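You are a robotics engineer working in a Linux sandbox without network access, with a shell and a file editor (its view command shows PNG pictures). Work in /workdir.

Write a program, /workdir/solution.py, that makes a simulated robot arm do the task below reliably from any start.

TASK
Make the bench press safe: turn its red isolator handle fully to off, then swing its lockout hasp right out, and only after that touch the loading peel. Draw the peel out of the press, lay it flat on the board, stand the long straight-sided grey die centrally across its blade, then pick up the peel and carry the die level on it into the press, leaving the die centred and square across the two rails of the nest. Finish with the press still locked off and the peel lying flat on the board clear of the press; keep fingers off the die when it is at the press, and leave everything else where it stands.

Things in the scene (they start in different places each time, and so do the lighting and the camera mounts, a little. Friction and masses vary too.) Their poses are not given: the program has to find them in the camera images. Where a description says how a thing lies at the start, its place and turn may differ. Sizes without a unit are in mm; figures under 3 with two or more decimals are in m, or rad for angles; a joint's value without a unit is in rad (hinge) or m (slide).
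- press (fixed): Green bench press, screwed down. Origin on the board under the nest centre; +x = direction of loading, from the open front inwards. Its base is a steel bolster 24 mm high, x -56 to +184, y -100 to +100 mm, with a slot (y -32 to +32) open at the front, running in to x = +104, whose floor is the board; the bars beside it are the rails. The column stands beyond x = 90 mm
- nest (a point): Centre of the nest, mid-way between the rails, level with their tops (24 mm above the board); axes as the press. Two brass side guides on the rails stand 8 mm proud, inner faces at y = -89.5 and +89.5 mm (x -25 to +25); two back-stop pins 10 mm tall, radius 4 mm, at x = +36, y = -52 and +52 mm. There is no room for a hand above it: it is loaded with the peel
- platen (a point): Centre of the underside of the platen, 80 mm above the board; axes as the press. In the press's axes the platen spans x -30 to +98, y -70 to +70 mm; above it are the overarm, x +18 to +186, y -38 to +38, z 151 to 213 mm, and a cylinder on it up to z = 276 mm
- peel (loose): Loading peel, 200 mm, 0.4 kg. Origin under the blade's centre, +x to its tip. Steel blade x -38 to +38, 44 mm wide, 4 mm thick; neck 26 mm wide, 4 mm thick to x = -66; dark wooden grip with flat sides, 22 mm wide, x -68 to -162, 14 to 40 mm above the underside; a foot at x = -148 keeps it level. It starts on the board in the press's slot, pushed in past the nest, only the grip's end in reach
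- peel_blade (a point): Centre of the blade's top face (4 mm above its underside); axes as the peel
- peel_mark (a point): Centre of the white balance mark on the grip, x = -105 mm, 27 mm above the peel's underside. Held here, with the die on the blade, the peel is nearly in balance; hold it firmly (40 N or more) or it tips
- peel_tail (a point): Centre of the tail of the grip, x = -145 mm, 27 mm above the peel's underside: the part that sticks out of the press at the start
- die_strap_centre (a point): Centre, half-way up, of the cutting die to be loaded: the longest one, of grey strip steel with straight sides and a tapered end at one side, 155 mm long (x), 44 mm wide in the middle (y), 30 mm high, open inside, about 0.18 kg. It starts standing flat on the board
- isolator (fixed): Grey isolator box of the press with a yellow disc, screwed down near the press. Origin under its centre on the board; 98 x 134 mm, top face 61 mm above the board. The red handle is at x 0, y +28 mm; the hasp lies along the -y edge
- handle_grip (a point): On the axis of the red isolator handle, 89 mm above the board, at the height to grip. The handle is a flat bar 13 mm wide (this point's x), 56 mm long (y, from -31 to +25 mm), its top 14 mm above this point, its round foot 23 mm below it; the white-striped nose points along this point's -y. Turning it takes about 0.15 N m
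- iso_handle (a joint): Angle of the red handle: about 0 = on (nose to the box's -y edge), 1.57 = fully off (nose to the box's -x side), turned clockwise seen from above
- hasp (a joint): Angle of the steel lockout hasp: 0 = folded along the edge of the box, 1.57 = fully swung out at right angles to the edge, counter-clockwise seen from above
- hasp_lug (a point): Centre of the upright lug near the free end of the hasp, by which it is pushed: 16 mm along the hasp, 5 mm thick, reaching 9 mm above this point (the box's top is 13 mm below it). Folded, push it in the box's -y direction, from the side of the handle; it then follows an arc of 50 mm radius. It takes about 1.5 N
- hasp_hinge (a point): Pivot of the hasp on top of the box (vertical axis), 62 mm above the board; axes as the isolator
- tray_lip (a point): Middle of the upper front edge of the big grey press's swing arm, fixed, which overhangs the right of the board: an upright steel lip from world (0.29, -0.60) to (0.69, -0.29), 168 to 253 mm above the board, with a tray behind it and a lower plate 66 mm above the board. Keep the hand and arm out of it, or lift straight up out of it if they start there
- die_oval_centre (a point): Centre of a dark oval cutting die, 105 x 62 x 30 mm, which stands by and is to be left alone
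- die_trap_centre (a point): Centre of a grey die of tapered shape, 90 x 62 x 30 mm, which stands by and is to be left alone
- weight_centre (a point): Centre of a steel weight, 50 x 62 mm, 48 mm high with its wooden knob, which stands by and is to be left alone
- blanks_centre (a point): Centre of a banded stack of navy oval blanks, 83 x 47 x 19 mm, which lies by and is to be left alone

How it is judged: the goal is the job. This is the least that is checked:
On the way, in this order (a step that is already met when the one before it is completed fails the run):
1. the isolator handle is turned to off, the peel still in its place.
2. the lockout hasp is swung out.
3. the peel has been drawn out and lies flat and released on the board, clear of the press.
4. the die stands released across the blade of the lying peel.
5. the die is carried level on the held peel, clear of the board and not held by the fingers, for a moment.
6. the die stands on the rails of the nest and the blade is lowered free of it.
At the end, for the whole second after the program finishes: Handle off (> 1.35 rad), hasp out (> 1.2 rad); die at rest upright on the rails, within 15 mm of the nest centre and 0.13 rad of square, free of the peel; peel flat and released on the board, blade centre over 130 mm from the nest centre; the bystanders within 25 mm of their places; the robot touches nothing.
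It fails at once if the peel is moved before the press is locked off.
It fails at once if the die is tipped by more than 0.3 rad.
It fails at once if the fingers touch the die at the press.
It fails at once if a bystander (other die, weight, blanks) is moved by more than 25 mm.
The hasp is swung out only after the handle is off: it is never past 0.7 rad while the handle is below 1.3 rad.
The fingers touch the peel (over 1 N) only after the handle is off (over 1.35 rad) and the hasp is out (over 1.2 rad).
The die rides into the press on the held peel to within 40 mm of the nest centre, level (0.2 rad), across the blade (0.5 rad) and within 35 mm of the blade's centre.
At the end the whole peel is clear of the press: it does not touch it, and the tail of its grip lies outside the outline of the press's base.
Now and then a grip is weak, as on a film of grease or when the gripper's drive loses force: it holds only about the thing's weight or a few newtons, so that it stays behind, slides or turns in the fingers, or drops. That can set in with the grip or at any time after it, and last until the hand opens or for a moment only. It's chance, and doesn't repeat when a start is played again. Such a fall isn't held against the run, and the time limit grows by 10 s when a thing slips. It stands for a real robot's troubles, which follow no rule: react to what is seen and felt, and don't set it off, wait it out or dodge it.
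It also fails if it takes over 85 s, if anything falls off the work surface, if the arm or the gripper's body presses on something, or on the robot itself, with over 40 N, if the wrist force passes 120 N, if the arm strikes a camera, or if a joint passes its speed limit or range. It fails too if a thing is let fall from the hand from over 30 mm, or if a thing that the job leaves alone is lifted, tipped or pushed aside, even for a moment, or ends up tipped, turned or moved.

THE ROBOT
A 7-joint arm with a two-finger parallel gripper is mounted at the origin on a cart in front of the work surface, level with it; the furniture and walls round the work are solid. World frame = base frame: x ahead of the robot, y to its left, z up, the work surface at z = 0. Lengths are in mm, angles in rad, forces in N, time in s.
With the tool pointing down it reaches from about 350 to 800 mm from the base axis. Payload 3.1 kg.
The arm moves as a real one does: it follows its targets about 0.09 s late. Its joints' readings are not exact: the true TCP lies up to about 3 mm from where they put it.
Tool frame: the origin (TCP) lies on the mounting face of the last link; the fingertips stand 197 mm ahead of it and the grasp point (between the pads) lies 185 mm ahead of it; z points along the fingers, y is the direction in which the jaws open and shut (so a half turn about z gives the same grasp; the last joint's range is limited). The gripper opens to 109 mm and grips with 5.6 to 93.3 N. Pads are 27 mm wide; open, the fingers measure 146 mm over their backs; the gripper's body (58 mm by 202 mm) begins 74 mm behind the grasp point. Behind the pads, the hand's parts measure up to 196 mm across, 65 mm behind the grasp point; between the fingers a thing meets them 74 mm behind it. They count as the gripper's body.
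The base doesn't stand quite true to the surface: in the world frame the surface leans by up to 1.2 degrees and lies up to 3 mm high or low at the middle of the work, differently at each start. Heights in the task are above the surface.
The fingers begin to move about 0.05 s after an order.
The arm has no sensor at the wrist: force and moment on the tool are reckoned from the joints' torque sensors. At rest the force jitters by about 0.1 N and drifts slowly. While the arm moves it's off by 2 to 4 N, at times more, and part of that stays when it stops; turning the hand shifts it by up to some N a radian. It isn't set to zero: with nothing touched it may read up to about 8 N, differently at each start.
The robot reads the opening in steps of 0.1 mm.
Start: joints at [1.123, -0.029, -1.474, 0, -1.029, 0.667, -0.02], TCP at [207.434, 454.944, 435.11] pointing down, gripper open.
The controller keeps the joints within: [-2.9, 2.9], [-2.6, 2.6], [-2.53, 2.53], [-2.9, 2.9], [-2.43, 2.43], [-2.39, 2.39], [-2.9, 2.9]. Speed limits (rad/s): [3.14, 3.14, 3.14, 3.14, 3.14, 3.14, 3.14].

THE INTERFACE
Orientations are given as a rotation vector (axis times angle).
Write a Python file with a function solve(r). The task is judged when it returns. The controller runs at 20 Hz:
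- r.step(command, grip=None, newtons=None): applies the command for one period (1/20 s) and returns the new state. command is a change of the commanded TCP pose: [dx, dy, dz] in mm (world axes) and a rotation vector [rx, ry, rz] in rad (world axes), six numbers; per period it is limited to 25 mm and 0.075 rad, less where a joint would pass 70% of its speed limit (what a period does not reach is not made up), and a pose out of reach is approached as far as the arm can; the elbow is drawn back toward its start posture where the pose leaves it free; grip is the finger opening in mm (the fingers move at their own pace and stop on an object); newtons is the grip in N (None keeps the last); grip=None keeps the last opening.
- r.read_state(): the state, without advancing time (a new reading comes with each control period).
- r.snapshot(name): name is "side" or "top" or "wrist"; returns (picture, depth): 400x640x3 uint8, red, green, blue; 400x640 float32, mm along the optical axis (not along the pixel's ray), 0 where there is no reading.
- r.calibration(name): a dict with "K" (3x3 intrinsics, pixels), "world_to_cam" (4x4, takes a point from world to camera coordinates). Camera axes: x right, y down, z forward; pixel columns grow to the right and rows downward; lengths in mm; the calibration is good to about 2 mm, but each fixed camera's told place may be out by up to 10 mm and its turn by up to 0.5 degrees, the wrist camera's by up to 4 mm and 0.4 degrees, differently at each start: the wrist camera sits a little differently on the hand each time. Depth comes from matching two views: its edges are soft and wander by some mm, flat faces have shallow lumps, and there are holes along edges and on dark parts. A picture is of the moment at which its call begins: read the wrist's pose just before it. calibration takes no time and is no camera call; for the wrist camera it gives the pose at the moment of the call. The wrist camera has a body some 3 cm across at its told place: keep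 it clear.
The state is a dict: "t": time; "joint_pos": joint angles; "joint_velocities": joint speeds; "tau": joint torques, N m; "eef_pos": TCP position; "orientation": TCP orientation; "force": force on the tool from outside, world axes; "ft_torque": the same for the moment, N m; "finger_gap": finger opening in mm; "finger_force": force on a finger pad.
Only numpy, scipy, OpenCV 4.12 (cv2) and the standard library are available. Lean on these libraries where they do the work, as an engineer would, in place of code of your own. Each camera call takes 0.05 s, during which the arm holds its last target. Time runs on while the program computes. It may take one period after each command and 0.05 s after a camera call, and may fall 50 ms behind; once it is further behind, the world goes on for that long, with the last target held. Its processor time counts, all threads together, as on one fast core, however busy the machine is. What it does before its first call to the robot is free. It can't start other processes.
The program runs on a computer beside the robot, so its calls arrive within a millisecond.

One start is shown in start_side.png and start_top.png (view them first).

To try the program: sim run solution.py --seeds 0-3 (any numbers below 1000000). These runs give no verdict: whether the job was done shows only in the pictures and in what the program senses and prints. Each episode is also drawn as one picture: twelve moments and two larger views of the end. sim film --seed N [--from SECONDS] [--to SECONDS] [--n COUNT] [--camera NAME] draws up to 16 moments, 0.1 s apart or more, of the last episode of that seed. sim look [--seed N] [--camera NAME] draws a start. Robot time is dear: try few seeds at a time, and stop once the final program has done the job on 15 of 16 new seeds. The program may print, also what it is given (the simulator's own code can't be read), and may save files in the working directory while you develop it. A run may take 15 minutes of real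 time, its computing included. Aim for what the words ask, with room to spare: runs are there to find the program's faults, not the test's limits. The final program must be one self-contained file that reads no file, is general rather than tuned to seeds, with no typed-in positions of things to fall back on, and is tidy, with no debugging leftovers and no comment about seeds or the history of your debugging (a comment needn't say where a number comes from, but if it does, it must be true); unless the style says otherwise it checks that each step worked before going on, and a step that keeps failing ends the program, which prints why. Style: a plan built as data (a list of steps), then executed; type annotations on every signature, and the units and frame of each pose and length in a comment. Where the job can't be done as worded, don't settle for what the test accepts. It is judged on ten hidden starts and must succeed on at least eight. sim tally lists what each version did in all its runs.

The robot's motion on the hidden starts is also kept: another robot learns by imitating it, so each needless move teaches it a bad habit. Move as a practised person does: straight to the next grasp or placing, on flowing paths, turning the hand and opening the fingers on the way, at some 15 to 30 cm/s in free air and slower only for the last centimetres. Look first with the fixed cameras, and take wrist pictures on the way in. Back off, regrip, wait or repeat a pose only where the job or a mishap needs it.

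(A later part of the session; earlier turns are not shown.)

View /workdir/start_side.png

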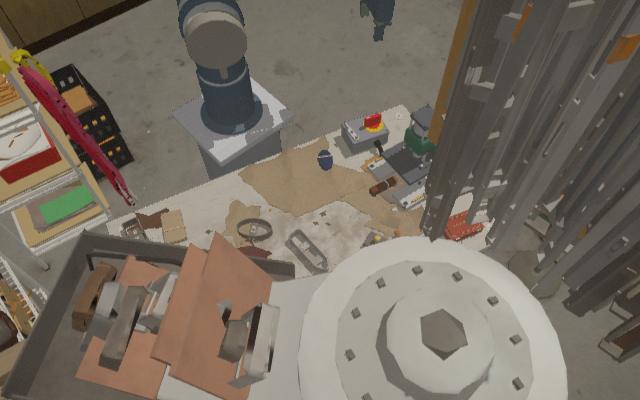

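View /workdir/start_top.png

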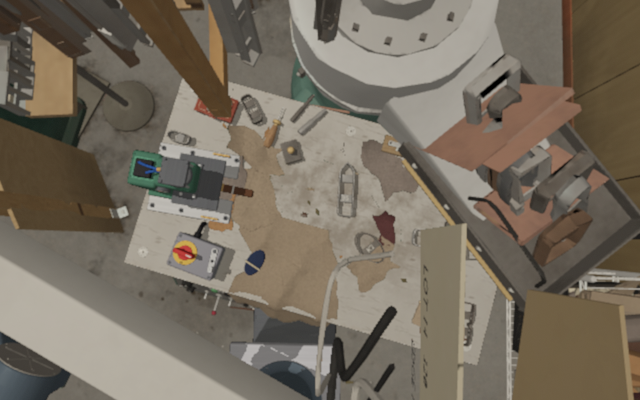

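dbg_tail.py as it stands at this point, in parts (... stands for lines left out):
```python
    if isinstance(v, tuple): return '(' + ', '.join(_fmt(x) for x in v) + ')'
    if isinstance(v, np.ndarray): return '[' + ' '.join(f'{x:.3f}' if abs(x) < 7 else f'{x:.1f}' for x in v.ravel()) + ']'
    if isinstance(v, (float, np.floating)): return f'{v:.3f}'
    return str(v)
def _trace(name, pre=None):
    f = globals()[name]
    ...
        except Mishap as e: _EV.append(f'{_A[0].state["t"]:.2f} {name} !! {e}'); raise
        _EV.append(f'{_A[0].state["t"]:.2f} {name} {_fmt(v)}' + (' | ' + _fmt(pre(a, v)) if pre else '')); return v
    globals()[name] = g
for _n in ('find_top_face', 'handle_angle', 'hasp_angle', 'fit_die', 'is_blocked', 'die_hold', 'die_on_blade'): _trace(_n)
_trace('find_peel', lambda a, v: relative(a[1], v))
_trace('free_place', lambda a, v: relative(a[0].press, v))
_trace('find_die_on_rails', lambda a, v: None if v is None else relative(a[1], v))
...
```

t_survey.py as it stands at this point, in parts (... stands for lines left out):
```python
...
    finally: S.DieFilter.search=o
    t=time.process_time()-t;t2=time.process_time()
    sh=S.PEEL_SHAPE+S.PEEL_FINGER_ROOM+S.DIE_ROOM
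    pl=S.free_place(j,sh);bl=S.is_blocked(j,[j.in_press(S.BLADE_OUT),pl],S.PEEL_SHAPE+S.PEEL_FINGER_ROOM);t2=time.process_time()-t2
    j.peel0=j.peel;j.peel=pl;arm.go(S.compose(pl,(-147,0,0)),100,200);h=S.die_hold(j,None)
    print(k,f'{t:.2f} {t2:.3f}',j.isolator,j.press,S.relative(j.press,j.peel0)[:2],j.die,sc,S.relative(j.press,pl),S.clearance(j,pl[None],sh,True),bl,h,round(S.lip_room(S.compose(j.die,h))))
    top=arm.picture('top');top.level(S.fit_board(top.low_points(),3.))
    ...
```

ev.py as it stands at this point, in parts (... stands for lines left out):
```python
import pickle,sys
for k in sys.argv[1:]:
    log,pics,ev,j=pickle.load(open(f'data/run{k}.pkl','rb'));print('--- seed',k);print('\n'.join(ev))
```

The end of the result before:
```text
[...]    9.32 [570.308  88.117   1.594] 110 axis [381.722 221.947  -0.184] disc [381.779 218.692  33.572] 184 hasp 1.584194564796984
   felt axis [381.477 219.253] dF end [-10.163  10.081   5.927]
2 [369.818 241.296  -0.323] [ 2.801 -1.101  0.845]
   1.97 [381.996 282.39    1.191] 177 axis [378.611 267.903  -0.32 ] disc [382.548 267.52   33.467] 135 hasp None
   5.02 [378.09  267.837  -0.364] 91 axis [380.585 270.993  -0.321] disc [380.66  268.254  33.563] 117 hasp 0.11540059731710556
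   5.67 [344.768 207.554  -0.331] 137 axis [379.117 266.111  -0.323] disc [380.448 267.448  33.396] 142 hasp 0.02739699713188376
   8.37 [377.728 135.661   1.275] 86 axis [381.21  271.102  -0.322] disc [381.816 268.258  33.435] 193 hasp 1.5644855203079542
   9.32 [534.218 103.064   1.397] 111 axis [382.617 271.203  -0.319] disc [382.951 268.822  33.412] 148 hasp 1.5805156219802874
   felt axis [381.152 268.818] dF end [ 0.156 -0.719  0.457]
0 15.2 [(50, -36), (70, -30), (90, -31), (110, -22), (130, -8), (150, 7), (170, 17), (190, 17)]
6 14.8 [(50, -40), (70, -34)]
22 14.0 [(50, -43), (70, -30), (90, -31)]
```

```bash
cd /workdir; cat solution.py > ex2.py; cat >> ex2.py <<'E'

import pickle
def solve(r):
    arm=Arm(r);arm.calibrate();out=[]
    arm.go((400,100,0.3),300,FAST)
    for p,z in (((560,-130,-0.9),260),((460,-230,-0.9),260),((660,-60,-0.7),300)):
        arm.go(p,z,FAST);arm.settle();v=arm.look();out.append((v.rgb,v.xyz))
    pickle.dump(out,open('data/ex2.pkl','wb'))
E
sim run ex2.py --seeds 16; python3 - <<'E'
from rp import *
from ld import cm
o=pickle.load(open('data/ex2.pkl','rb'))
d=S.TRAY_LIP[1]-S.TRAY_LIP[0];fr=(*S.TRAY_LIP[0],np.arctan2(d[1],d[0]))
H=np.full((400,960),np.nan);sec=np.zeros((400,960,3),np.uint8)
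for rgb,P in o:
    g=np.hypot(*np.gradient(P[...,2]));P=P[np.isfinite(g)&(g<12)];q=S.into_frame(fr,P[:,:2]);od=np.argsort(P[:,2]);q=q[od];z=P[od,2]
    i=(200-q[:,1]).astype(int);j=(q[:,0]).astype(int);m=(i>=0)&(i<400)&(j>=0)&(j<960);H[i[m],j[m]]=np.fmax(H[i[m],j[m]],z[m])
    for n,(a,b) in enumerate(((250,400),(400,500),(500,560),(560,640))):
        m=(q[:,0]>a)&(q[:,0]<b)&(abs(q[:,1])<115)&(z>-5)&(z<390);sec[(394-z[m]).astype(int),(n*240+120+q[m,1]).astype(int)]=255
for n in range(4):
    cv2.line(sec,(n*240+120,0),(n*240+120,400),(0,0,255))
for z in (66,168,253): cv2.line(sec,(0,394-z),(960,394-z),(0,100,0))
im=cm(H,0,400);cv2.line(im,(0,200),(506,200),(255,255,255))
cv2.imwrite('a.png',np.vstack([np.hstack([cv2.resize(x[0][:300,:,::-1],(320,150)) for x in o]),im,sec]))
# edge insets
from scipy.optimize import least_squares
for k in (16,0,6,22,2):
    V,j,log=views(k)
    for name,ol,h,pose,idx in(('box',S.BOX_OUTLINE,61,j['iso'],(0,1,2,3)),('platen',S.PLATEN_OUTLINE,98,j['press'],(4,))):
      for i in idx:
        v=V[i];face=v.within(pose,ol,30,h-4.5,h+4.5);P=v.border(S.best_blob(face,face),h-4.5)[::3]
        f=lambda q:S.outline_distance(ol-q[3]*np.sign(ol-ol.mean(0)),S.into_frame(q[:3],P))
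        r=least_squares(f,[*pose,1.5],loss='soft_l1',x_scale=[1,1,.02,1]);print(k,name,i,r.x,r.x[:3]-pose,np.median(f(r.x)).round(2))
E
```

View /workdir/a.png

```text
seed 16: ran (6.95 s)
  peaks (forces smoothed over 0.04 s; joint_speed as a share of its limit): {'wrist_N': 2.14, 'joint_speed': 0.25}
seed 16 drawn, picture: /workdir/pics/film_32_16.png
1 run
16 box 0 [382.366 222.347   0.043   2.208] [-2.125  1.969 -0.005] 0.47
16 box 1 [382.458 222.557   0.038   1.925] [-2.034  2.179 -0.01 ] 0.33
16 box 2 [382.37  222.189   0.031   2.262] [-2.121  1.811 -0.016] 0.6
16 box 3 [382.115 221.127   0.021   1.854] [-2.376  0.749 -0.027] 0.75
16 platen 4 [592.328 208.437   1.509   0.607] [-0.234 -0.733 -0.001] 0.4
0 box 0 [387.681 259.265  -0.431   2.952] [ 3.639  1.728 -0.006] 0.5
0 box 1 [389.853 257.905  -0.415   2.203] [5.811 0.369 0.01 ] 0.35
0 box 2 [389.403 257.774  -0.414   2.685] [5.361 0.238 0.011] 0.5
0 box 3 [387.256 255.733  -0.423   2.474] [ 3.214 -1.803  0.002] 0.97
0 platen 4 [594.368 200.462   1.413   1.182] [-0.342 -1.163  0.002] 0.48
6 box 0 [393.939 241.633   0.128   2.262] [-2.022  2.305  0.007] 0.61
6 box 1 [395.388 241.974   0.132   1.992] [-0.574  2.646  0.011] 0.33
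6 box 2 [395.088 242.029   0.123   2.133] [-0.873  2.701  0.002] 0.43
6 box 3 [394.696 240.189   0.111   1.852] [-1.266  0.861 -0.01 ] 0.83
6 platen 4 [589.75  203.985   1.518   1.037] [-0.62  -0.993  0.001] 0.42
22 box 0 [376.888 193.784  -0.18    3.148] [-1.599  3.667  0.003] 0.57
22 box 1 [377.018 191.722  -0.184   2.163] [-1.469  1.604 -0.002] 0.33
22 box 2 [376.96  191.485  -0.182   2.834] [-1.527  1.367  0.001] 0.4
22 box 3 [375.939 190.809  -0.192   2.172] [-2.547  0.691 -0.009] 0.63
22 platen 4 [581.861 197.242   1.612   1.343] [-0.065 -1.287  0.003] 0.46
2 box 0 [373.035 243.199  -0.32    2.639] [3.217 1.903 0.003] 0.38
2 box 1 [373.441 241.779  -0.323   2.366] [3.624 0.483 0.001] 0.43
2 box 2 [373.398 241.186  -0.32    2.767] [ 3.58  -0.11   0.003] 0.59
2 box 3 [373.076 241.054  -0.333   2.182] [ 3.258 -0.242 -0.01 ] 0.73
2 platen 4 [577.451 201.986   1.424   1.033] [-0.36  -0.899  0.001] 0.38
<stdin>:8: RuntimeWarning: invalid value encountered in cast
```

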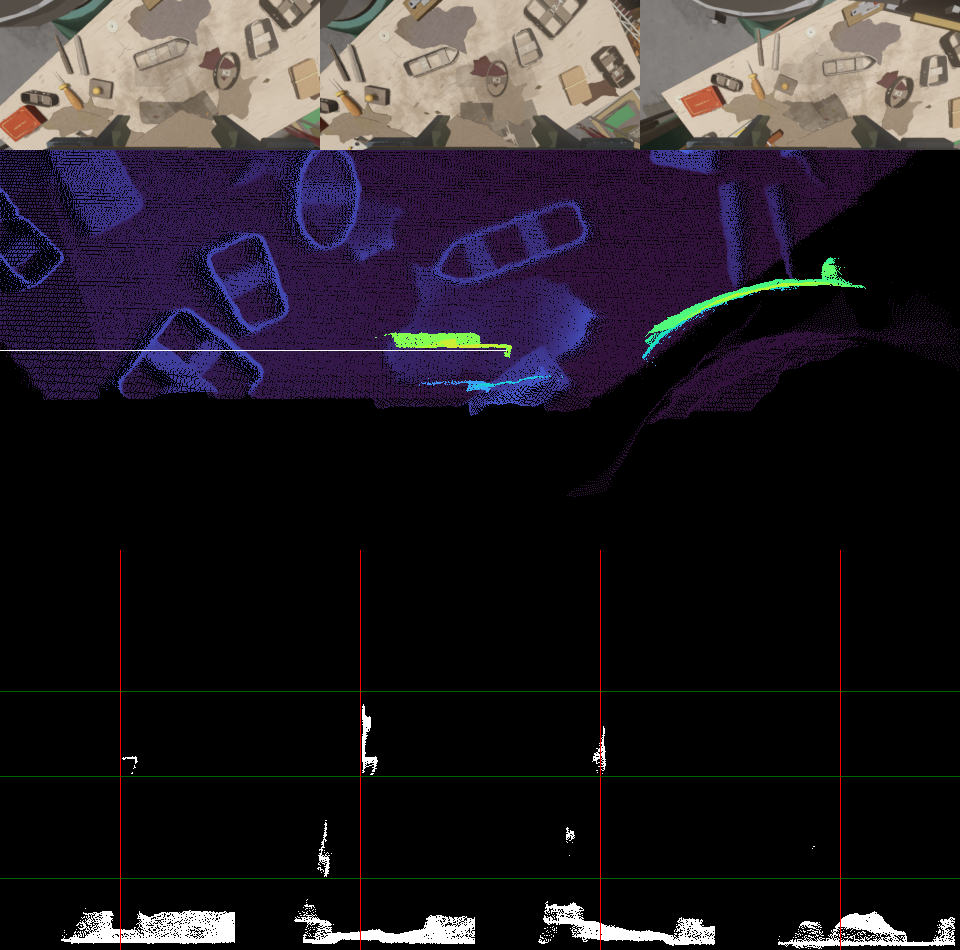

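```bash
cd /workdir; cat solution.py > ex2.py; cat >> ex2.py <<'E'

def solve(r):
    arm=Arm(r);arm.calibrate()
    d=TRAY_LIP[1]-TRAY_LIP[0];fr=np.array([*TRAY_LIP[0],np.arctan2(d[1],d[0])])
    arm.go((420,100,0.6),200,FAST)
    for along,z in ((400,50),(400,110),(270,50),(490,50)):
        arm.force_limit=20
        arm.go(compose(fr,(along,150,0)),max(z,90),FAST);arm.go(compose(fr,(along,128,0)),z,NEAR);arm.settle();arm.settle()
        arm.rest_force=arm.state['force'].copy();arm.force_limit=8
        try:
            arm.go(compose(fr,(along,85,0)),z,12);arm.settle();print(along,z,'free')
        except Mishap as e: print(along,z,e,relative(fr,np.r_[arm.measured()[[0,1,3]]]).round(1),(arm.state['force']-arm.rest_force).round(1))
        arm.force_limit=30;arm.go(compose(fr,(along,140,0)),z,NEAR);arm.run()
E
sim run ex2.py --seeds 16
```

```text
seed 16: ran (20.55 s)
  peaks (forces smoothed over 0.04 s; joint_speed as a share of its limit): {'wrist_N': 11.75, 'joint_speed': 0.21}
  printed:
    400 50 the hand met 8 N [399.6 106.3   0. ] [-5.8  5.3  2.6]
    400 110 the hand met 8 N [399.7 105.6   0. ] [-3.8  7.1  1.8]
    270 50 the hand met 11 N [269.6 106.    0. ] [-7.5  8.5  1.3]
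    490 50 the hand met 9 N [489.6 106.8   0. ] [-5.3  7.   1.5]
seed 16 drawn, picture: /workdir/pics/film_33_16.png
1 run
```

```bash
cd /workdir; python3 - <<'E'
from ed import *
between('HAND_OUTLINE = np.array','REACH = (310','''HAND_SHAPE = [rectangle(-29, 29, 101), rectangle(29, CAMERA_REACH, 30)]  # mm, the hand's pose frame
''')
rep('TURN_RATE = 1.35 ','TURN_RATE = 1.4  ')
rep('''BOX_OUTLINE, BOX_TOP = rectangle(-49, 49, 67), 61.0
''','''BOX_OUTLINE, BOX_TOP = rectangle(-49, 49, 67), 61.0
BOX_FACE = rectangle(-46.7, 46.7, 64.7)        # its top, within the rounded edges
''')
rep('PLATEN_OUTLINE, PLATEN_TOP = rectangle(-30, 98, 70), 98.0','PLATEN_FACE, PLATEN_TOP = rectangle(-29, 97, 69), 98.0')
rep('front - PLATEN_OUTLINE[','front - PLATEN_FACE[')
rep('''PEEL_FINGER_ROOM = [rectangle(-162, -90, 40)]
''','''PEEL_FINGER_ROOM = [rectangle(-162, -90, 40)]  # peel frame: open fingers beside the grip
''')
rep('DIE_TOP, DIE_WIDTH, DIE_GRASP = 30.0, 44.0, 18.0','DIE_TOP, DIE_WIDTH, DIE_WALL = 30.0, 44.0, 2.4')
rep('''# mm, world: as the task gives it
''','''# mm, world: as the task gives it
LIP_THICKNESS = 5.0                            # mm by which its face stands before that line
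''')
rep('PEEL_SKIM, PEEL_CARRY, DIE_CARRY = 6.0, 34.0, 58.0  # mm','''PEEL_SKIM, PEEL_CARRY, PEEL_OVER = 6.0, 31.0, 37.0  # mm: off the board, over the rails, over a die
DIE_CARRY = 56.0                               # mm: over the peel's grip and the weight''')
rep('''OTHER_DIE_FILTERS = [DieFilter(OVAL_OUTLINE, (0,), FULL_TURN[:30]),
                     DieFilter(TRAP_OUTLINE, (0,), FULL_TURN[::2])]
DIE_SAMPLES = along_outlines([DIE_OUTLINE], 5.0)
''','''OTHER_DIE_FILTERS = [DieFilter(OVAL_OUTLINE, (0,), FULL_TURN[:30]),
                     DieFilter(TRAP_OUTLINE, (0,), FULL_TURN[::2])]
DIE_SAMPLES, HAND_SAMPLES = along_outlines([DIE_OUTLINE], 5.0), along_outlines(HAND_SHAPE, 8.0)
''')
between('def clutter_map(','def find_top_face(','''def spot_dies(walls: Array, grid: Grid) -> dict[DieFilter, Array]:
    """Rough poses of the dies that show in a wall map; the best match claims a place first."""
    matches = {kind: kind.search(walls, grid) for kind in [DIE_FILTER, *OTHER_DIE_FILTERS]}
    poses, claimed = {}, np.zeros(grid.shape, np.uint8)
    for kind, (pose, score) in sorted(matches.items(), key=lambda match: -match[1][1]):
        if grown(claimed, 5)[tuple(grid.cells(pose[:2]))]:
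            pose, score = kind.search(walls * ~grown(claimed, 2), grid)
        if score > 26:
            poses[kind] = pose
            grid.fill(claimed, from_frame(pose, kind.outline))
    return poses


def spot_solids(top: View, grid: Grid) -> Array:
    """Plan-view mask of the solid things on the board and the navy blanks."""
    red, _, blue = top.colours()
    solid = cv2.GaussianBlur(np.where(top.height < 70, top.height, 0), (0, 0), 1.5) > 17
    navy = (blue > 1.18 * red) & (top.height < 40)
    return grown(top.plan_view(solid | navy, grid, 20.0) > 0.5, 1)


''')
between('def fit_die(','def find_die_on_rails(','''def fit_die(rim: Array, start: Array) -> tuple[Array, float, float]:
    """The die's pose from 3-D rim points, the height of its underside and the share of it seen."""
    rim = rim[outline_distance(DIE_OUTLINE, into_frame(start, rim[:, :2])) < 9]
    if len(rim) < 30:
        return start, 0.0, 0.0
    pose = fit_outline(DIE_OUTLINE, rim[:, :2], [start])[0]
    samples = from_frame(pose, DIE_SAMPLES)
    patches = [p for p in cKDTree(rim[:, :2]).query_ball_point(samples, 3.0) if p]
    top = np.median([rim[patch, 2].max() for patch in patches] or [0]) + 2  # thin rims read low
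    return pose, float(top) - DIE_TOP, len(patches) / len(samples)


def find_die(view: View, guess: Array, lift: float, least_seen: float,
             fallen: bool = False) -> tuple[Array, float] | None:
    """Pose and underside height of the die, expected `lift` mm up near `guess`, if it is there.

    A `fallen` die is sought further off, at any yaw, and leaning on things too.
    """
    half, spread, slack = (200, np.pi, 40) if fallen else (120, 0.22, 5)  # mm, rad, mm
    grid = Grid(guess, (half, half))
    red, green, _ = view.colours()
    rim = view.xyz[view.within(np.append(guess[:2], 0), rectangle(-half, half, half), 0, lift + 18,
                               lift + DIE_TOP + slack) & (red < 1.4 * green)]
    rim = rim[::len(rim) // 9000 + 1]
    image = np.zeros(grid.shape, np.float32)
    image[tuple(np.clip(grid.cells(rim[:, :2]), 0, grid.shape[0] - 1).T)] = 1
    pose, underside, seen = fit_die(rim, DIE_FILTER.search(image, grid, guess[2], spread)[0])
    return (pose, underside) if seen >= least_seen else None


''')
rep('''        self.opening, self.newtons = None, None
        self.holding: float | None = None    # mm, finger gap on the thing being carried
''','''        self.opening: float | None = None    # mm, as last ordered
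        self.newtons: float | None = None
        self.least_gap = 0.0                 # mm: a smaller finger gap means the load is gone
        self.least_grip = 0.0                # N: a smaller pad force means the grip has weakened
''')
between('        require(self.holding is None','    def run(','''        require(self.state["finger_gap"] >= self.least_gap, "the fingers lost what they held")
        if self.state["finger_force"] < self.least_grip:
            self.halt()
            raise Mishap("the grip went weak")

''')
rep('''            self.halt()
            raise Mishap(f"the hand met''','''            self.halt(yielding=True)
            raise Mishap(f"the hand met''')
between('    def halt(','        self.queue.clear()','''    def halt(self, yielding: bool = False) -> None:
        """Drop the queued moves and stop at the last target, or if `yielding` where the hand is."""
        stop = np.r_[self.measured()[:3], self.sent[3:]] if yielding else self.sent
''')
rep('''early + 10:
                self.halt()''','''early + 10:
                self.halt(yielding=True)''')
rep('self.opening, self.holding = gap, None','self.opening, self.least_gap, self.least_grip = gap, 0.0, 0.0')
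between('    def grasp(','    def picture(','''    def grasp(self, width: float, newtons: float, name: str) -> None:
        """Finish the queued moves and close on a thing `width` mm wide; a weak grip is taken anew."""
        self.run()
        for _ in self.SMOOTHING[3:]:
            self.tick()
        for retry in range(TRIES):
            if retry:
                self.release(width + 8)
            self.opening, self.newtons = 0.0, newtons
            for count in range(20):
                before = self.state["finger_gap"]
                self.tick()
                if count > 2 and abs(self.state["finger_gap"] - before) < 0.4:
                    break
            gap = self.state["finger_gap"]
            require(abs(gap - width) < min(3.5, width / 2), f"the fingers closed to {gap:.1f} mm on the {name}")
            if self.state["finger_force"] > newtons / 2:
                self.least_gap = gap - min(4, width / 2)
                return
        raise Mishap(f"the grip on the {name} stays weak")

''')
between('@dataclass\nclass Job:','@dataclass(frozen=True)\nclass Step','''@dataclass
class Loose:
    """The peel or the die."""
    pose: Array                # where it was last seen or let go
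    lift: float = 0.0          # mm, height of its underside there
    hold: Array | None = None  # the hand's pose in its frame, while it moves with the hand

    def hand_for(self, pose: Array) -> Array:
        """The hand's pose that brings it to `pose`."""
        return compose(pose, self.hold)

    def pose_for(self, hand: Array) -> Array:
        """Its pose with the hand at `hand`, if it has not slipped."""
        return compose(hand, inverse(self.hold))


@dataclass
class Job:
    """The arm and what is known of the scene."""
    arm: Arm
    isolator: Array            # pose
    press: Array               # pose
    peel: Loose
    die: Loose
    grid: Grid
    clutter: Array             # plan-view mask, on `grid`, of the things to be left alone
    handle: float = 0.0        # rad
    hasp: float = 0.0          # rad
    refuge: tuple[Array, float] | None = None  # hand pose and height: where to put a load down

    def move_peel(self, pose: Array, lift: float, speed: float) -> None:
        """Queue a move of the held peel to a pose, with its underside `lift` mm up."""
        self.arm.go(self.peel.hand_for(pose), PEEL_GRASP + lift, speed)

    def let_go(self, gap: float) -> None:
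        """Open to `gap` mm, noting where that leaves the load."""
        for thing in (self.peel, self.die):
            if thing.hold is not None:
                thing.pose, thing.hold = thing.pose_for(self.arm.now()[0]), None
        self.refuge = None
        self.arm.release(gap)

    def in_press(self, x: float) -> Array:
        """The pose at `x` mm on the press's axis."""
        return compose(self.press, (x, 0, 0))

    def depth(self, pose: Array) -> float:
        """A pose's x (mm) in the press's frame."""
        return float(relative(self.press, pose)[0])


def survey(arm: Arm) -> Job:
    """Find everything roughly with the fixed cameras."""
    arm.calibrate()
    top, side = arm.picture("top"), arm.picture("side")
    for view in (top, side):
        view.level(fit_board(view.low_points(), 3.0))
        radius = np.hypot(view.xyz[..., 0], view.xyz[..., 1])
        view.xyz[(radius < REACH[0] - 80) | (radius > REACH[1] + 40)] = np.nan
    isolator, (press, peel) = spot_isolator(top), spot_press(top)
    grid = Grid((REACH[1] / 2 + 100, 0), (REACH[1] / 2 - 100, 450))  # the board within reach
    known = np.zeros(grid.shape, np.uint8)
    for pose, outline in ((press, BOLSTER_OUTLINE), (peel, GRIP_OUTLINE), (isolator, BOX_OUTLINE)):
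        grid.fill(known, from_frame(pose, outline))
    dies = spot_dies(wall_map(top, side, grid) * ~grown(known, 4), grid)
    require(DIE_FILTER in dies, "the fixed cameras do not show the long die")
    die = dies.pop(DIE_FILTER)
    grid.fill(known, from_frame(die, DIE_OUTLINE))
    clutter = (spot_solids(top, grid) & ~grown(known, 5)).astype(np.uint8)
    for kind, pose in dies.items():
        grid.fill(clutter, from_frame(pose, kind.outline))
    return Job(arm, isolator, press, Loose(peel), Loose(die), grid, clutter)


def come_over(arm: Arm, pose: Array, height: float, resurvey: bool = False) -> View:
    """Fly to `height` over a pose, and take a picture while starting down."""
    arm.go(pose, height, FAST)
    arm.go(pose, height - 28, 0.8 * NEAR)
    return arm.look(resurvey)


def come_down(arm: Arm, pose: Array, top: float, height: float) -> None:
    """Line up while the fingertips are still above a thing's `top`, then go down to `height`."""
    arm.go(pose, min(top + FINGERTIP + 12, arm.goal()[1]), NEAR)
    arm.go(pose, height, NEAR)


# ---- Locking off ----

def see_isolator(job: Job, view: View) -> None:
    job.isolator = find_top_face(view, BOX_FACE, BOX_TOP, job.isolator, "isolator")


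def handle_grip(job: Job, angle: float) -> Array:
    """The hand's pose on the handle when that stands at `angle`."""
    return compose(job.isolator, (*HANDLE_AXIS, np.pi / 2 - angle))


def turn_handle(job: Job) -> None:
    arm, rough = job.arm, handle_grip(job, job.handle)
    arm.open(44)
    view = come_over(arm, rough, HANDLE_TOP + 77, resurvey=True)
    see_isolator(job, view)
    shift = (handle_grip(job, job.handle) - rough)[:2]  # mm: the top camera is out by this much
    for place in (job.press, job.peel.pose, job.die.pose, job.grid.corner):
        place[:2] += shift
    job.handle = handle_angle(view, job.isolator)
    come_down(arm, handle_grip(job, job.handle), HANDLE_TOP, HANDLE_GRIP)
    arm.force_limit = 50
    arm.grasp(HANDLE_WIDTH, 22, "handle")
    arm.go(handle_grip(job, END_STOP + 0.04), HANDLE_GRIP, NEAR)
    arm.settle()
    arm.release(36)


def check_handle(job: Job) -> None:
    job.arm.rise(HANDLE_TOP + 30)
    job.handle = handle_angle(job.arm.look(resurvey=True), job.isolator)
    require(job.handle > END_STOP - 0.1, f"the handle stands at {job.handle:.2f} rad")


def lug_grip(job: Job, angle: float) -> Array:
    """The hand's pose on the lug when the hasp stands at `angle`."""
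    return compose(hasp_frame(job.isolator, angle), (*HASP_LUG, -np.pi))


def swing_hasp(job: Job) -> None:
    arm, height, end = job.arm, LUG_TOP + 2, END_STOP + 0.03
    arm.open(50)
    view = come_over(arm, lug_grip(job, job.hasp), HANDLE_TOP + 32)
    see_isolator(job, view)
    job.hasp = hasp_angle(view, job.isolator)
    arm.open(24)
    arm.go(lug_grip(job, job.hasp), height, NEAR)
    arm.force_limit = 35
    arm.grasp(LUG_THICKNESS, 9, "hasp's lug")
    for angle in np.linspace(job.hasp, end, int(abs(end - job.hasp) / TURN_RATE / PERIOD) + 2)[1:]:
        arm.go(lug_grip(job, angle), height, FAST)
    arm.settle()
    arm.release(44)


def check_hasp(job: Job) -> None:
    job.arm.rise(LUG_TOP + 42)
    view = job.arm.look()
    see_isolator(job, view)
    job.hasp = hasp_angle(view, job.isolator)
    require(job.hasp > END_STOP - 0.13, f"the hasp stands at {job.hasp:.2f} rad")


# ---- The peel ----

def choose_peel_hold(job: Job) -> Array:
    """Where to take the peel, in its frame: at the mark if the camera then clears the overarm."""
    room = OVERARM_FRONT - 25 - CAMERA_REACH - job.depth(job.peel.pose)
    return np.array([np.clip(room, PEEL_TAIL, PEEL_MARK), 0, 0])


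def look_at_peel(job: Job, deepest: float = 0.0) -> View:
    """Come over the peel's grip from behind, no further in than press x = `deepest`, and find it."""
    hand = compose(job.peel.pose, choose_peel_hold(job))
    job.arm.open(44)
    view = come_over(job.arm, compose(hand, (min(-14, deepest - job.depth(hand)), 0, 0)), 112, True)
    job.peel.pose = find_peel(view, job.peel.pose)
    return view


def take_peel(job: Job) -> None:
    hold = choose_peel_hold(job)
    hand = compose(job.peel.pose, hold)
    come_down(job.arm, hand, GRIP_TOP, PEEL_GRASP)
    job.arm.grasp(GRIP_WIDTH, PEEL_NEWTONS, "peel")
    job.peel.hold = hold
    if job.die.lift == BLADE_TOP:
        job.die.hold = relative(job.die.pose, hand)


def clearance(job: Job, poses: Array, shape: Sequence[Array], from_press: bool) -> Array:
    """For each pose, the room (mm) that outlines keep from other things, and maybe the press."""
    taken = job.clutter.copy()
    job.grid.fill(taken, from_frame(job.isolator, rectangle(-49, 49, 110)))  # with the hasp out
    if job.die.lift == 0:
        job.grid.fill(taken, from_frame(job.die.pose, DIE_OUTLINE))
    if from_press:
        job.grid.fill(taken, from_frame(job.press, BOLSTER_OUTLINE))
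    room = cv2.distanceTransform(1 - taken, cv2.DIST_L2, 5) * CELL
    x, y = along_outlines(shape, 14.0).T
    cos, sin = np.cos(poses[:, 2:]), np.sin(poses[:, 2:])
    points = np.dstack([poses[:, :1] + cos * x - sin * y, poses[:, 1:2] + sin * x + cos * y])
    cells = np.clip(job.grid.cells(points), 0, np.array(job.grid.shape) - 1)
    return room[cells[..., 0], cells[..., 1]].min(1)


def free_place(job: Job, shape: Sequence[Array]) -> Array:
    """The peel's pose with room for `shape` that is nearest to straight out before the press."""
    back, aside, yaw = (axis.ravel() for axis in np.meshgrid(
        np.arange(0, 46, 15), np.arange(-90, 91, 15), np.linspace(-0.9, 0.9, 19)))
    places = np.c_[from_frame(job.press, np.c_[BLADE_CLEAR - back, aside]), job.press[2] + yaw]
    room = clearance(job, places, shape, from_press=True)
    effort = back + abs(aside) + 120 * abs(yaw) + 0.5 * np.maximum(27 - room, 0) ** 2
    require(room[effort.argmin()] > 8, "there is no room on the board for the peel")
    return places[effort.argmin()]


def is_blocked(job: Job, start: Array, end: Array) -> bool:
    """Whether a loose thing stands near the way of the held peel between two poses."""
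    x = job.peel.hold[0]
    shape = PEEL_SHAPE + [rectangle(x - PAD_HALF_WIDTH, x + PAD_HALF_WIDTH, 30)]
    poses = np.linspace(start, np.append(end[:2], start[2] + wrap(end[2] - start[2])), 10)
    return bool(clearance(job, poses, shape, from_press=False).min() < 14)


def lay_peel_down(job: Job, shape: Sequence[Array]) -> None:
    """Draw the held peel out, over whatever is in its way, and lay it where `shape` has room."""
    arm, place = job.arm, free_place(job, shape)
    start = job.peel.pose_for(arm.goal()[0])
    in_slot = job.depth(start) > BLADE_OUT
    over = is_blocked(job, job.in_press(BLADE_OUT) if in_slot else start, place)
    arm.rise(PEEL_GRASP + PEEL_SKIM, GENTLE)
    if in_slot:
        free = min(job.depth(start), BLADE_PAST_DIE) if over else BLADE_OUT
        job.move_peel(job.in_press(free), PEEL_SKIM, CARRY)
    if over:
        arm.least_grip = PEEL_NEWTONS / 2
        arm.rise(PEEL_GRASP + PEEL_OVER, NEAR)
        view = arm.look()
        hand, height = arm.now()
        expected = job.peel.pose_for(hand)
        slip = relative(expected, find_peel(view, expected, height - PEEL_GRASP))
        require(np.hypot(*slip[:2]) < 9, "the peel slipped in the fingers")
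        arm.least_grip, job.refuge = 0.0, (job.peel.hand_for(place), PEEL_GRASP)
    job.move_peel(place, PEEL_OVER if over else PEEL_SKIM, CARRY)
    arm.touch_down(job.peel.hand_for(place), PEEL_GRASP)
    job.let_go(44)


def draw_peel(job: Job) -> None:
    view = look_at_peel(job)
    if job.depth(job.peel.pose) > 0:  # still in its place, where the platen is in full view
        job.press = find_top_face(view, PLATEN_FACE, PLATEN_TOP, job.press, "platen")
    take_peel(job)
    lay_peel_down(job, PEEL_SHAPE + PEEL_FINGER_ROOM + DIE_ROOM)


def park_peel(job: Job) -> None:
    if job.peel.hold is None:
        look_at_peel(job)
        take_peel(job)
    lay_peel_down(job, PEEL_SHAPE + PEEL_FINGER_ROOM)


def check_peel_clear(job: Job) -> None:
    job.arm.rise(100)
    job.peel.pose = find_peel(job.arm.look(resurvey=True), job.peel.pose)
    depth = job.depth(job.peel.pose)
    require(depth < BLADE_CLEAR + 12, f"the peel's blade lies only {-depth:.0f} mm out")


# ---- The die ----

@dataclass(frozen=True)
class DieGrip:
    """A way to take the die."""
    sides: tuple[float, ...]  # mm, die y at which the hand may stand
    width: float              # mm between the pads
    opening: float            # mm, before and after
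    height: float             # mm from the die's underside up to the grasp point
    effort: float             # how much less it is liked


DIE_GRIPS = [DieGrip((0.0,), DIE_WIDTH, 62, 18, 0),           # across the whole die
             DieGrip((-20.8, 20.8), DIE_WALL, 17, 30, 50)]    # by one wall, where room is short


def lip_room(hand: Array) -> tuple[float, Array]:
    """Room (mm) between the hand at a pose and the tray's lip, and the way (board) away from it."""
    x, y = TRAY_LIP[1] - TRAY_LIP[0]
    lip = (*TRAY_LIP[0], np.arctan2(y, x))
    along, before = into_frame(lip, from_frame(hand, HAND_SAMPLES)).T
    past_end = np.maximum(along - np.hypot(x, y) - 10, 0)
    room = np.where(past_end > 0, np.hypot(past_end, np.maximum(before, 0)), before)
    return float(room.min()) - LIP_THICKNESS, turning(lip[2])[:, 1]


def across_blade(job: Job) -> Array:
    """The hand's pose over the middle of the blade, jaws along the peel, the wrist least turned."""
    hands = [compose(job.peel.pose, (0, 0, turn)) for turn in (-np.pi / 2, np.pi / 2)]
    return min(hands, key=lambda hand: abs(wrap(hand[2] - np.arctan2(hand[1], hand[0]))))


def choose_die_hold(job: Job, neighbours: Array) -> tuple[Array, DieGrip]:
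    """Where (die frame) and how to take the die: near its middle, with room and little turning.

    `neighbours` are points (mm, die frame) on the things beside it.
    """
    arm, place = job.arm, across_blade(job)
    yaws = arm.goal()[0][2], arm.wrist_yaw(place, place[2])

    def effort(choice: tuple[Array, DieGrip]) -> float:
        hold, grip = choice
        hand = compose(job.die.pose, hold)
        yaw = arm.wrist_yaw(hand, hand[2])
        strained = abs(yaw - np.arctan2(hand[1], hand[0])) > WRIST_RANGE
        reach = (PAD_HALF_WIDTH + 4, grip.opening / 2 + FINGER_THICKNESS + 2)
        crowding = min(np.sum((abs(neighbours - hold[:2]) < reach).all(1)), 40)
        return (grip.effort + abs(hold[0] + 3) + 30 * sum(abs(yaw - other) for other in yaws)
                + 1000 * strained + 3 * crowding + 12 * max(0.0, 9 - lip_room(hand)[0]))

    return min(((np.array([x, y, turn]), grip) for grip in DIE_GRIPS for y in grip.sides
                for x in range(-21, 16, 6) for turn in (0, np.pi)), key=effort)


def look_at_die(job: Job) -> Array:
    """Come over the die and find it. Returns points (mm, die frame) on the things beside it."""
    arm, die = job.arm, job.die
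    hand = compose(die.pose, choose_die_hold(job, np.empty((0, 2)))[0])
    room, away = lip_room(hand)
    hand[:2] += away * max(0.0, 22 - room)
    arm.open(DIE_GRIPS[0].opening)
    view = come_over(arm, hand, 112)
    found = find_die(view, die.pose, die.lift, 0.55) or find_die(view, die.pose, 0, 0.55, fallen=True)
    if found is None:
        hand[:2] += away * max(0.0, 40 - room)
        arm.go(hand, 180, FAST)
        arm.settle()
        view = arm.look()
        found = find_die(view, die.pose, 0, 0.45, fallen=True)
    require(found is not None, "the wrist camera does not show the die")
    die.pose = found[0]
    if found[1] > BLADE_TOP + 4:  # it leans on something
        die.lift = found[1]
    points = into_frame(die.pose, view.xyz[view.within(die.pose, DIE_OUTLINE, 40, die.lift + 19, 80)][:, :2])
    return points[abs(points[:, 1]) > DIE_WIDTH / 2 + 8]


def stand_die(job: Job) -> None:
    arm, die = job.arm, job.die
    hold, grip = choose_die_hold(job, look_at_die(job))
    require(np.linalg.norm(die.pose[:2] - job.press[:2]) > FINGERS_OFF,
            "the die is at the press, where fingers may not touch it")
    hand = compose(die.pose, hold)
    require(lip_room(hand)[0] > 0, "the tray's lip leaves the hand no room over the die")
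    arm.open(grip.opening)
    if abs(wrap(hand[2] - arm.goal()[0][2])) > 0.4:
        arm.go(hand, arm.goal()[1], FAST)
    come_down(arm, hand, die.lift + DIE_TOP + 4, die.lift + grip.height)
    arm.grasp(grip.width, DIE_NEWTONS, "die")

    die.hold, job.refuge, die.lift = hold, (hand, die.lift + grip.height), 0.0
    arm.least_grip = DIE_NEWTONS / 2
    arm.go(hand, grip.height + DIE_CARRY, CARRY)
    arm.run()
    arm.least_grip = 0.0  # from here on, the blade is as near as the way back
    target = die.hand_for(compose(across_blade(job), (0, 0, hold[2])))
    arm.go(target, grip.height + DIE_CARRY, 0.85 * FAST)
    arm.go(target, grip.height + DIE_CARRY - 26, 0.8 * NEAR)
    view = arm.look()
    job.refuge = (target, grip.height + BLADE_TOP)
    hand, height = arm.now()
    found = find_die(view, die.pose_for(hand), height - grip.height, 0.25)
    sag = 12.0 if found is None else height - grip.height - found[1]  # mm it has slid down
    arm.touch_down(*job.refuge, early=max(sag - 3, 0))
    die.lift = BLADE_TOP
    job.let_go(grip.opening)


def offset_across(frame: Array, die: Array) -> Array:
    """How far (mm, mm, rad) the die is from standing centrally across a frame's x axis."""
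    x, y, yaw = relative(frame, die)
    return np.array([x, y, wrap(yaw - np.pi / 2, np.pi)])


def check_die_on_blade(job: Job) -> None:
    job.arm.rise(90)
    found = find_die(job.arm.look(), job.die.pose, BLADE_TOP, 0.4)
    require(found is not None, "the die does not stand on the blade")
    job.die.pose = found[0]
    error = offset_across(job.peel.pose, job.die.pose)
    require(np.all(abs(error) < (8, 8, 0.08)), f"the die is off the blade's middle by {error.round(2)}")


def is_in_nest(job: Job) -> bool:
    x, y, yaw = offset_across(job.press, job.die.pose)
    return job.die.lift == RAIL_TOP and np.hypot(x, y) < 9 and abs(yaw) < 0.07


def see_die_for_loading(job: Job, view: View) -> None:
    """Find the die: on the blade, or on the rails where a slip may have left it."""
    die = job.die
    on_rails = find_die_on_rails(view, job.press, die.pose)
    if on_rails is not None:
        die.pose, die.lift = on_rails, RAIL_TOP
        return
    found = (find_die(view, die.pose, BLADE_TOP, 0.6)
             or find_die(view, job.peel.pose, BLADE_TOP, 0.45, fallen=True))
    require(found is not None, "the wrist camera does not show the die")
    die.pose, error = found[0], abs(offset_across(job.peel.pose, found[0]))
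    die.lift = BLADE_TOP if error[0] < 60 and error[1] < 35 else 0.0
    at_press = job.depth(job.peel.pose) > BLADE_CLEAR + 12
    require(np.all(error < (14, 10, 0.12)), "the die has shifted on the blade", DRAW if at_press else STAND)


def peel_in_nest(job: Job) -> Array:
    """The peel's pose that centres and squares the riding die, as far as the slot lets the blade."""
    peel_on_die = compose(job.die.hold, inverse(job.peel.hold))
    x, y, yaw = compose((0, 0, -np.sign(wrap(peel_on_die[2])) * np.pi / 2), peel_on_die)
    return compose(job.press, (x, np.clip(y, -5, 5), np.clip(wrap(yaw), -0.07, 0.07)))


def carry_to_rails(job: Job) -> None:
    """Lift the peel and line it up, then check the die on it just before it passes over the rails."""
    arm, start, nest = job.arm, job.peel.pose, peel_in_nest(job)
    depth = relative(nest, start)[0]
    mouth = compose(nest, (max(depth, BLADE_OUT - 8), 0, 0))
    over = is_blocked(job, start, mouth)
    lift = PEEL_OVER if over else PEEL_CARRY
    job.refuge = (job.peel.hand_for(start), PEEL_GRASP) if over else None
    arm.least_grip = PEEL_NEWTONS / 2
    job.move_peel(start, lift if over or depth > BLADE_OUT - 30 else lift / 2, 1.3 * GENTLE)
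    job.move_peel(mouth, lift, NEAR)
    job.move_peel(compose(nest, (max(depth, BLADE_PAST_DIE), 0, 0)), lift, NEAR)
    view = arm.look()
    hand, height = arm.now()
    expected, underside = job.die.pose_for(hand), height - PEEL_GRASP + BLADE_TOP
    found = find_die(view, expected, underside, 0.4)
    if found is None or abs(found[1] - underside) > 5 or np.hypot(*(found[0] - expected)[:2]) > 7:
        arm.halt()
        raise Mishap("the peel or the die slipped on the way in")
    job.die.hold = relative(found[0], hand)
    arm.least_grip, job.refuge = 0.0, None  # stopping at the rails' edge would tip the die


def lift_off_rails(job: Job) -> None:
    """Slide the blade under the die on the rails, and lift it."""
    under = job.in_press(job.depth(job.die.pose))
    job.arm.rise(PEEL_GRASP + PEEL_SKIM, GENTLE)
    job.move_peel(under, PEEL_SKIM, GENTLE)
    job.move_peel(under, PEEL_CARRY, GENTLE)
    job.arm.run()
    job.die.hold = relative(job.die.pose, job.peel.hand_for(under))


def load_die(job: Job) -> None:
    see_die_for_loading(job, look_at_peel(job, deepest=-178))  # from there it sees under the platen
    if is_in_nest(job):
        return
    take_peel(job)
    job.arm.force_limit = 20
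    if job.die.lift == RAIL_TOP:
        lift_off_rails(job)
    else:
        carry_to_rails(job)
    nest = peel_in_nest(job)
    job.move_peel(nest, PEEL_CARRY, NEAR)
    job.move_peel(nest, PEEL_SKIM, GENTLE)
    job.arm.run()
    job.die = Loose(job.die.pose_for(job.peel.hand_for(nest)), RAIL_TOP)


def check_die_in_nest(job: Job) -> None:
    if job.peel.hold is not None:  # start the peel on its way out, to see in under the platen
        job.move_peel(job.in_press(BLADE_PAST_DIE / 2), PEEL_SKIM, NEAR)
        job.move_peel(job.in_press(BLADE_PAST_DIE - 4), PEEL_SKIM, 1.2 * GENTLE)
        found = find_die_on_rails(job.arm.look(), job.press, job.die.pose)
        require(found is not None, "the die is not to be seen on the rails")
        job.die.pose = found
    error = offset_across(job.press, job.die.pose).round(2)
    require(is_in_nest(job), f"the die is off the nest's middle by {error}")


# ---- The plan ----

def recover(job: Job) -> None:
    """After a mishap: stop, put down whatever is still in the hand, and lift clear."""
    arm = job.arm
    arm.queue.clear()
    carrying = 0 < arm.least_gap <= arm.state["finger_gap"]
    arm.least_gap, arm.least_grip, arm.force_limit = 0.0, 0.0, 70.0
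    hand, height = arm.goal()
    if carrying and job.refuge is not None:
        arm.go(job.refuge[0], height, NEAR)
        arm.touch_down(*job.refuge)
    elif carrying and job.peel.hold is not None:
        arm.touch_down(hand, PEEL_GRASP)
    if arm.opening == 0:
        job.let_go(max(arm.state["finger_gap"] + 14, GRIP_WIDTH + 14 if job.die.hold is None else 0))
    arm.rise(min(max(100, height + 45), HANDLE_TOP + 32))
    arm.run()


''')
rep('''CELL = 3.0 ''','''PEEL_NEWTONS, DIE_NEWTONS = 80.0, 45.0         # N, grips
CELL = 3.0 ''')
rep('def look(self, survey: bool = False)','def look(self, resurvey: bool = False)')
rep('With `survey` it also','With `resurvey` it also')
rep('        if survey:','        if resurvey:')
rep('''    arm.holding, arm.force_limit = None, np.inf
''','''    arm.queue.clear()
    arm.least_gap, arm.least_grip, arm.force_limit = 0.0, 0.0, np.inf
''')
rep('''    if arm.opening == 0:
        job.let_go(max(arm.state["finger_gap"] + 14, GRIP_WIDTH + 14 if job.die.hold is None else 0))
''','''    if arm.opening == 0:
        job.let_go(max(arm.width, arm.state["finger_gap"]) + 15)
''')
rep('''        self.least_gap = 0.0   ''','''        self.width = 0.0                     # mm, of the thing last grasped
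        self.least_gap = 0.0   ''')
rep('self.opening, self.newtons = 0.0, newtons','self.opening, self.newtons, self.width = 0.0, newtons, width')
save()
t=open('dbg_tail.py').read()
t=t.replace("'die_hold', 'die_on_blade'","'offset_across'").replace('j.peel,','j.peel.pose,').replace('j.die,','j.die.pose,')
t=t.replace("_trace('find_peel'","_trace('choose_die_hold', lambda a, v: lip_room(compose(a[0].die.pose, v[0]))[0])\n_trace('find_peel'")
t=t.replace("    return str(v)","    if isinstance(v, DieGrip): return f'w{v.width}'\n    return str(v)")
open('dbg_tail.py','w').write(t)
t=open('t_survey.py').read()
t=t.replace("bl=S.is_blocked(j,[j.in_press(S.BLADE_OUT),pl],S.PEEL_SHAPE+S.PEEL_FINGER_ROOM)","j.peel.hold=np.array([-147,0,0.]);bl=S.is_blocked(j,j.in_press(S.BLADE_OUT),pl)")
t=t.replace("j.peel0=j.peel;j.peel=pl","j.peel0=j.peel.pose;j.peel.pose=pl").replace("h=S.die_hold(j,None)","t2=time.process_time();h=S.choose_die_hold(j,np.empty((0,2)))[0];t2=time.process_time()-t2").replace('j.die,','j.die.pose,').replace('h))))','h))[0]))')
open('t_survey.py','w').write(t)
E
python3 t_survey.py; python3 - <<'E'
from rp import *
import time
for k in (16,0,6):
    V,j,log=views(k)
    for v in V[5:]:
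        for fallen in(False,True):
            t=time.process_time();r=None
            for l in open('/dev/null'):pass
        hand,h=v.hand
    ev=pickle.load(open(f'data/run{k}.pkl','rb'))[2]
    import re
    for e in ev:
        m=re.match(r'([\d.]+) fit_die \(\[(.*?)\], ([-\d.]+), ([\d.]+)',e)
        if m:
            v=min(V,key=lambda v:abs(v.state['t']-float(m[1])));g=np.array(m[2].split(),float);l=max(0,float(m[3]))
            if 20<l<30: continue
            t=time.process_time();r=S.find_die(v,g,l,.1);t=time.process_time()-t
            print(k,e,'->',r,round(v.hand[1],1),f'{t*1e3:.0f}ms',S.find_die(v,g,l,.1,True))
E
```

```text
0 0.76 0.004 [398.61 257.59  -0.43] [603.39 209.63   1.4 ] [47.73  0.  ] [ 563.   -240.      6.07] [52, 68, 52, 39] [-156.    -0.    -0.4] [27.59] False [-3.  0.  0.] 24
1 0.82 0.002 [372.9  202.92   0.32] [577.07 213.06   1.71] [43.97 -0.  ] [671.   -81.     3.04] [49, 48, 43, 41] [-156.    15.    -0.6] [27.59] True [-3.    0.    3.14] 94
2 1.00 0.004 [384.16 245.69  -0.33] [584.54 212.67   1.38] [47.19  0.  ] [ 632.   -102.      5.55] [58, 38, 41, 20] [-156.     0.    -0.3] [25.78] True [-3.  0.  0.] 96
3 0.93 0.004 [374.49 216.38   0.04] [566.49 201.68   1.58] [34.58  0.  ] [ 521.   -219.      1.99] [61, 57, 51, 28] [-156.     0.    -0.4] [29.4] False [-3.    0.    3.14] 54
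4 1.01 0.002 [411.3  279.51  -0.12] [603.45 222.78   1.43] [51.65  0.  ] [ 647.   -165.      6.18] [70, 60, 46, 39] [-156.   -0.    0.] [26.36] False [-3.  0.  0.] 29
5 1.01 0.003 [372.38 224.51   0.26] [571.93 222.7    1.67] [45.41 -0.  ] [503.   -93.     2.93] [69, 40, 43, 35, 25] [-171.    -0.     0.3] [22.77] False [-3.    0.    3.14] 173
6 0.85 0.004 [394.62 238.07   0.1 ] [587.43 209.59   1.53] [55.63 -0.  ] [ 383.   -288.      2.72] [58, 63, 46, 23] [-156.    0.    0.] [35.36] False [-3.    0.    3.14] 86
7 0.74 0.003 [401.14 277.61  -0.2 ] [598.64 236.68   1.48] [41.8  0. ] [ 530.   -252.      2.41] [54, 68, 55, 31] [-156.     0.    -0.1] [23.39] False [-3.    0.    3.14] 23
8 0.74 0.004 [379.76 217.38  -0.03] [578.34 236.66   1.67] [48.76  0.  ] [ 590. -153.    0.] [86, 50, 43, 23] [-156.    0.    0.] [33.] False [-3.  0.  0.] 69
9 0.84 0.003 [385.34 210.31   0.06] [584.79 206.84   1.64] [51.07 -0.  ] [ 650.   -153.      0.73] [67, 32, 33, 30, 19] [-156.   15.    0.] [23.39] False [-3.  0.  0.] 30
10 0.86 0.004 [405.72 245.61  -0.14] [615.03 211.66   1.5 ] [48.54  0.  ] [ 479.   -156.      2.51] [58, 63, 49, 22] [-156.     0.    -0.6] [25.2] True [-3.    0.    3.14] 130
11 the fixed cameras do not show the long die
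12 0.76 0.004 [375.59 299.11  -0.12] [577.64 244.79   1.46] [44.81 -0.  ] [ 518.   -159.      3.56] [55, 48, 49, 21] [-156.    0.    0.] [27.59] False [-3.    0.    3.14] 98
13 0.73 0.004 [365.36 230.01   0.13] [574.98 219.62   1.65] [35.65 -0.  ] [ 443.   -264.      2.83] [53, 43, 47, 21] [-156.    -0.    -0.4] [32.95] False [-3.    0.    3.14] 71
14 0.90 0.003 [380.83 282.1   -0.14] [586.9  243.61   1.55] [48.28 -0.  ] [ 398.   -273.      2.09] [50, 53, 51, 33] [-156.   -0.    0.] [27.] False [-3.  0.  0.] 142
15 1.20 0.003 [387.74 286.66  -0.08] [590.8  246.6    1.43] [45.68  0.  ] [ 473.   -282.      0.21] [50, 57, 51, 32, 26] [-156.    0.    0.] [34.18] False [-3.  0.  0.] 32
16 0.87 0.003 [381.01 215.72   0.05] [589.45 208.41   1.58] [45.48  0.  ] [ 623.   -216.      4.19] [67, 48, 39, 19] [-156.    0.    0.] [35.36] False [-21.     0.     3.14] 9
17 0.68 0.002 [405.5  242.57  -0.03] [597.81 209.9    1.54] [39.67 -0.  ] [ 446.   -213.      3.56] [56, 58, 51, 44] [-156.    -0.    -0.6] [26.36] True [-3.    0.    3.14] 100
18 0.62 0.004 [398.64 277.65  -0.02] [588.34 234.54   1.44] [54.82  0.  ] [ 578.   -192.      3.87] [73, 53, 48, 23] [-156.    -0.    -0.8] [23.97] True [-3.    0.    3.14] 38
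20 0.85 0.004 [374.68 224.76  -0.05] [575.51 209.06   1.65] [42.  0.] [ 554.   -183.      5.03] [60, 50, 41, 29] [-156.    -0.     0.1] [23.97] False [-3.    0.    3.14] 110
21 0.71 0.002 [416.44 294.82  -0.02] [608.02 228.92   1.41] [52.88  0.  ] [ 596.   -135.      5.65] [77, 57, 51, 21] [-156.    -0.    -0.6] [29.36] False [-3.  0.  0.] 81
22 0.80 0.003 [379.19 190.37  -0.18] [579.71 197.01   1.61] [55.52  0.  ] [ 494.   -198.      0.73] [55, 38, 38, 35, 29] [-156.   -0.    0.] [22.18] False [-3.  0.  0.] 85
23 0.83 0.003 [406.58 267.82  -0.19] [599.84 221.8    1.41] [45.82 -0.  ] [ 323.   -306.      3.04] [43, 52, 52, 23] [-156.   15.    0.] [22.77] False [-3.    0.    3.14] 112
16 13.83 fit_die ([628.5 -205.6 4.149], -2.182, 0.805) -> (array([ 628.48 , -205.615,    4.149]), -1.5155410766601562) 111.1 24ms (array([ 628.48 , -205.615,    4.149]), -1.5155410766601562)
16 16.33 fit_die ([626.7 -204.9 4.137], -2.285, 0.792) -> (array([ 626.691, -204.939,    4.137]), -2.3414306640625) 115.4 25ms (array([ 626.691, -204.939,    4.137]), -2.3414306640625)
16 19.03 fit_die ([584.5 34.5 3.177], 59.507, 0.390) -> (array([584.536,  34.388,   3.18 ]), 59.906890869140625) 76.8 23ms (array([610.791, 199.713,   6.198]), 70.7844009399414)
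16 20.38 fit_die ([583.9 55.8 3.086], 4.740, 0.558) -> (array([584.036,  56.103,   3.08 ]), 5.42919921875) 32.8 32ms (array([584.074,  56.109,   3.085]), 5.3421630859375)
16 21.88 fit_die ([582.8 55.1 3.081], 3.535, 1.000) -> (array([582.677,  54.955,   3.085]), 4.095611572265625) 112.8 22ms (array([582.715,  55.034,   3.081]), 3.99163818359375)
16 23.78 fit_die ([583.9 84.1 3.078], 32.734, 1.000) -> (array([583.625,  84.045,   3.08 ]), 33.518585205078125) 53.0 30ms (array([583.625,  84.045,   3.08 ]), 33.518585205078125)
0 15.18 fit_die ([556.1 -240.1 6.091], -0.545, 1.000) -> (array([ 556.092, -240.067,    6.091]), -0.3451385498046875) 110.7 29ms (array([ 556.092, -240.067,    6.091]), -0.3451385498046875)
0 18.12 fit_die ([555.3 29.7 5.739], 59.581, 0.442) -> (array([555.566,  29.731,   5.74 ]), 60.08570861816406) 76.7 29ms (array([555.566,  29.731,   5.74 ]), 60.08570861816406)
0 19.48 fit_die ([558.3 47.3 5.701], 4.876, 0.584) -> (array([556.835,  47.867,   5.711]), 5.5340728759765625) 32.8 33ms (array([557.031,  48.033,   5.71 ]), 5.392250061035156)
0 20.98 fit_die ([553.3 47.7 5.732], 3.979, 1.000) -> (array([553.982,  47.209,   5.731]), 4.481475830078125) 112.6 32ms (array([554.193,  47.104,   5.73 ]), 4.29296875)
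0 23.02 fit_die ([572.5 82.6 6.021], 34.907, 1.000) -> (array([572.327,  82.538,   6.023]), 35.56126403808594) 55.4 34ms (array([572.327,  82.538,   6.023]), 35.56126403808594)
6 14.80 fit_die ([383.0 -280.4 2.721], -2.661, 0.974) -> (array([ 383.003, -280.423,    2.721]), -2.6021728515625) 113.4 24ms (array([ 383.003, -280.423,    2.721]), -2.6021728515625)
6 18.15 fit_die ([571.2 31.1 3.060], 55.689, 0.558) -> (array([571.101,  31.204,   3.059]), 56.02174377441406) 74.7 22ms (array([571.074,  31.16 ,   3.056]), 55.83555603027344)
6 19.50 fit_die ([583.9 47.3 3.101], 4.744, 0.701) -> (array([584.175,  48.054,   3.087]), 5.293548583984375) 33.7 33ms (array([584.127,  47.838,   3.092]), 5.2100830078125)
6 21.00 fit_die ([583.0 46.7 3.083], 3.772, 1.000) -> (array([582.766,  46.499,   3.088]), 4.1559600830078125) 111.1 29ms (array([582.766,  46.499,   3.088]), 4.1559600830078125)
6 22.90 fit_die ([584.2 78.4 3.087], 32.489, 1.000) -> (array([584.34 ,  78.407,   3.088]), 33.27587890625) 53.0 34ms (array([584.34 ,  78.407,   3.088]), 33.27587890625)
```

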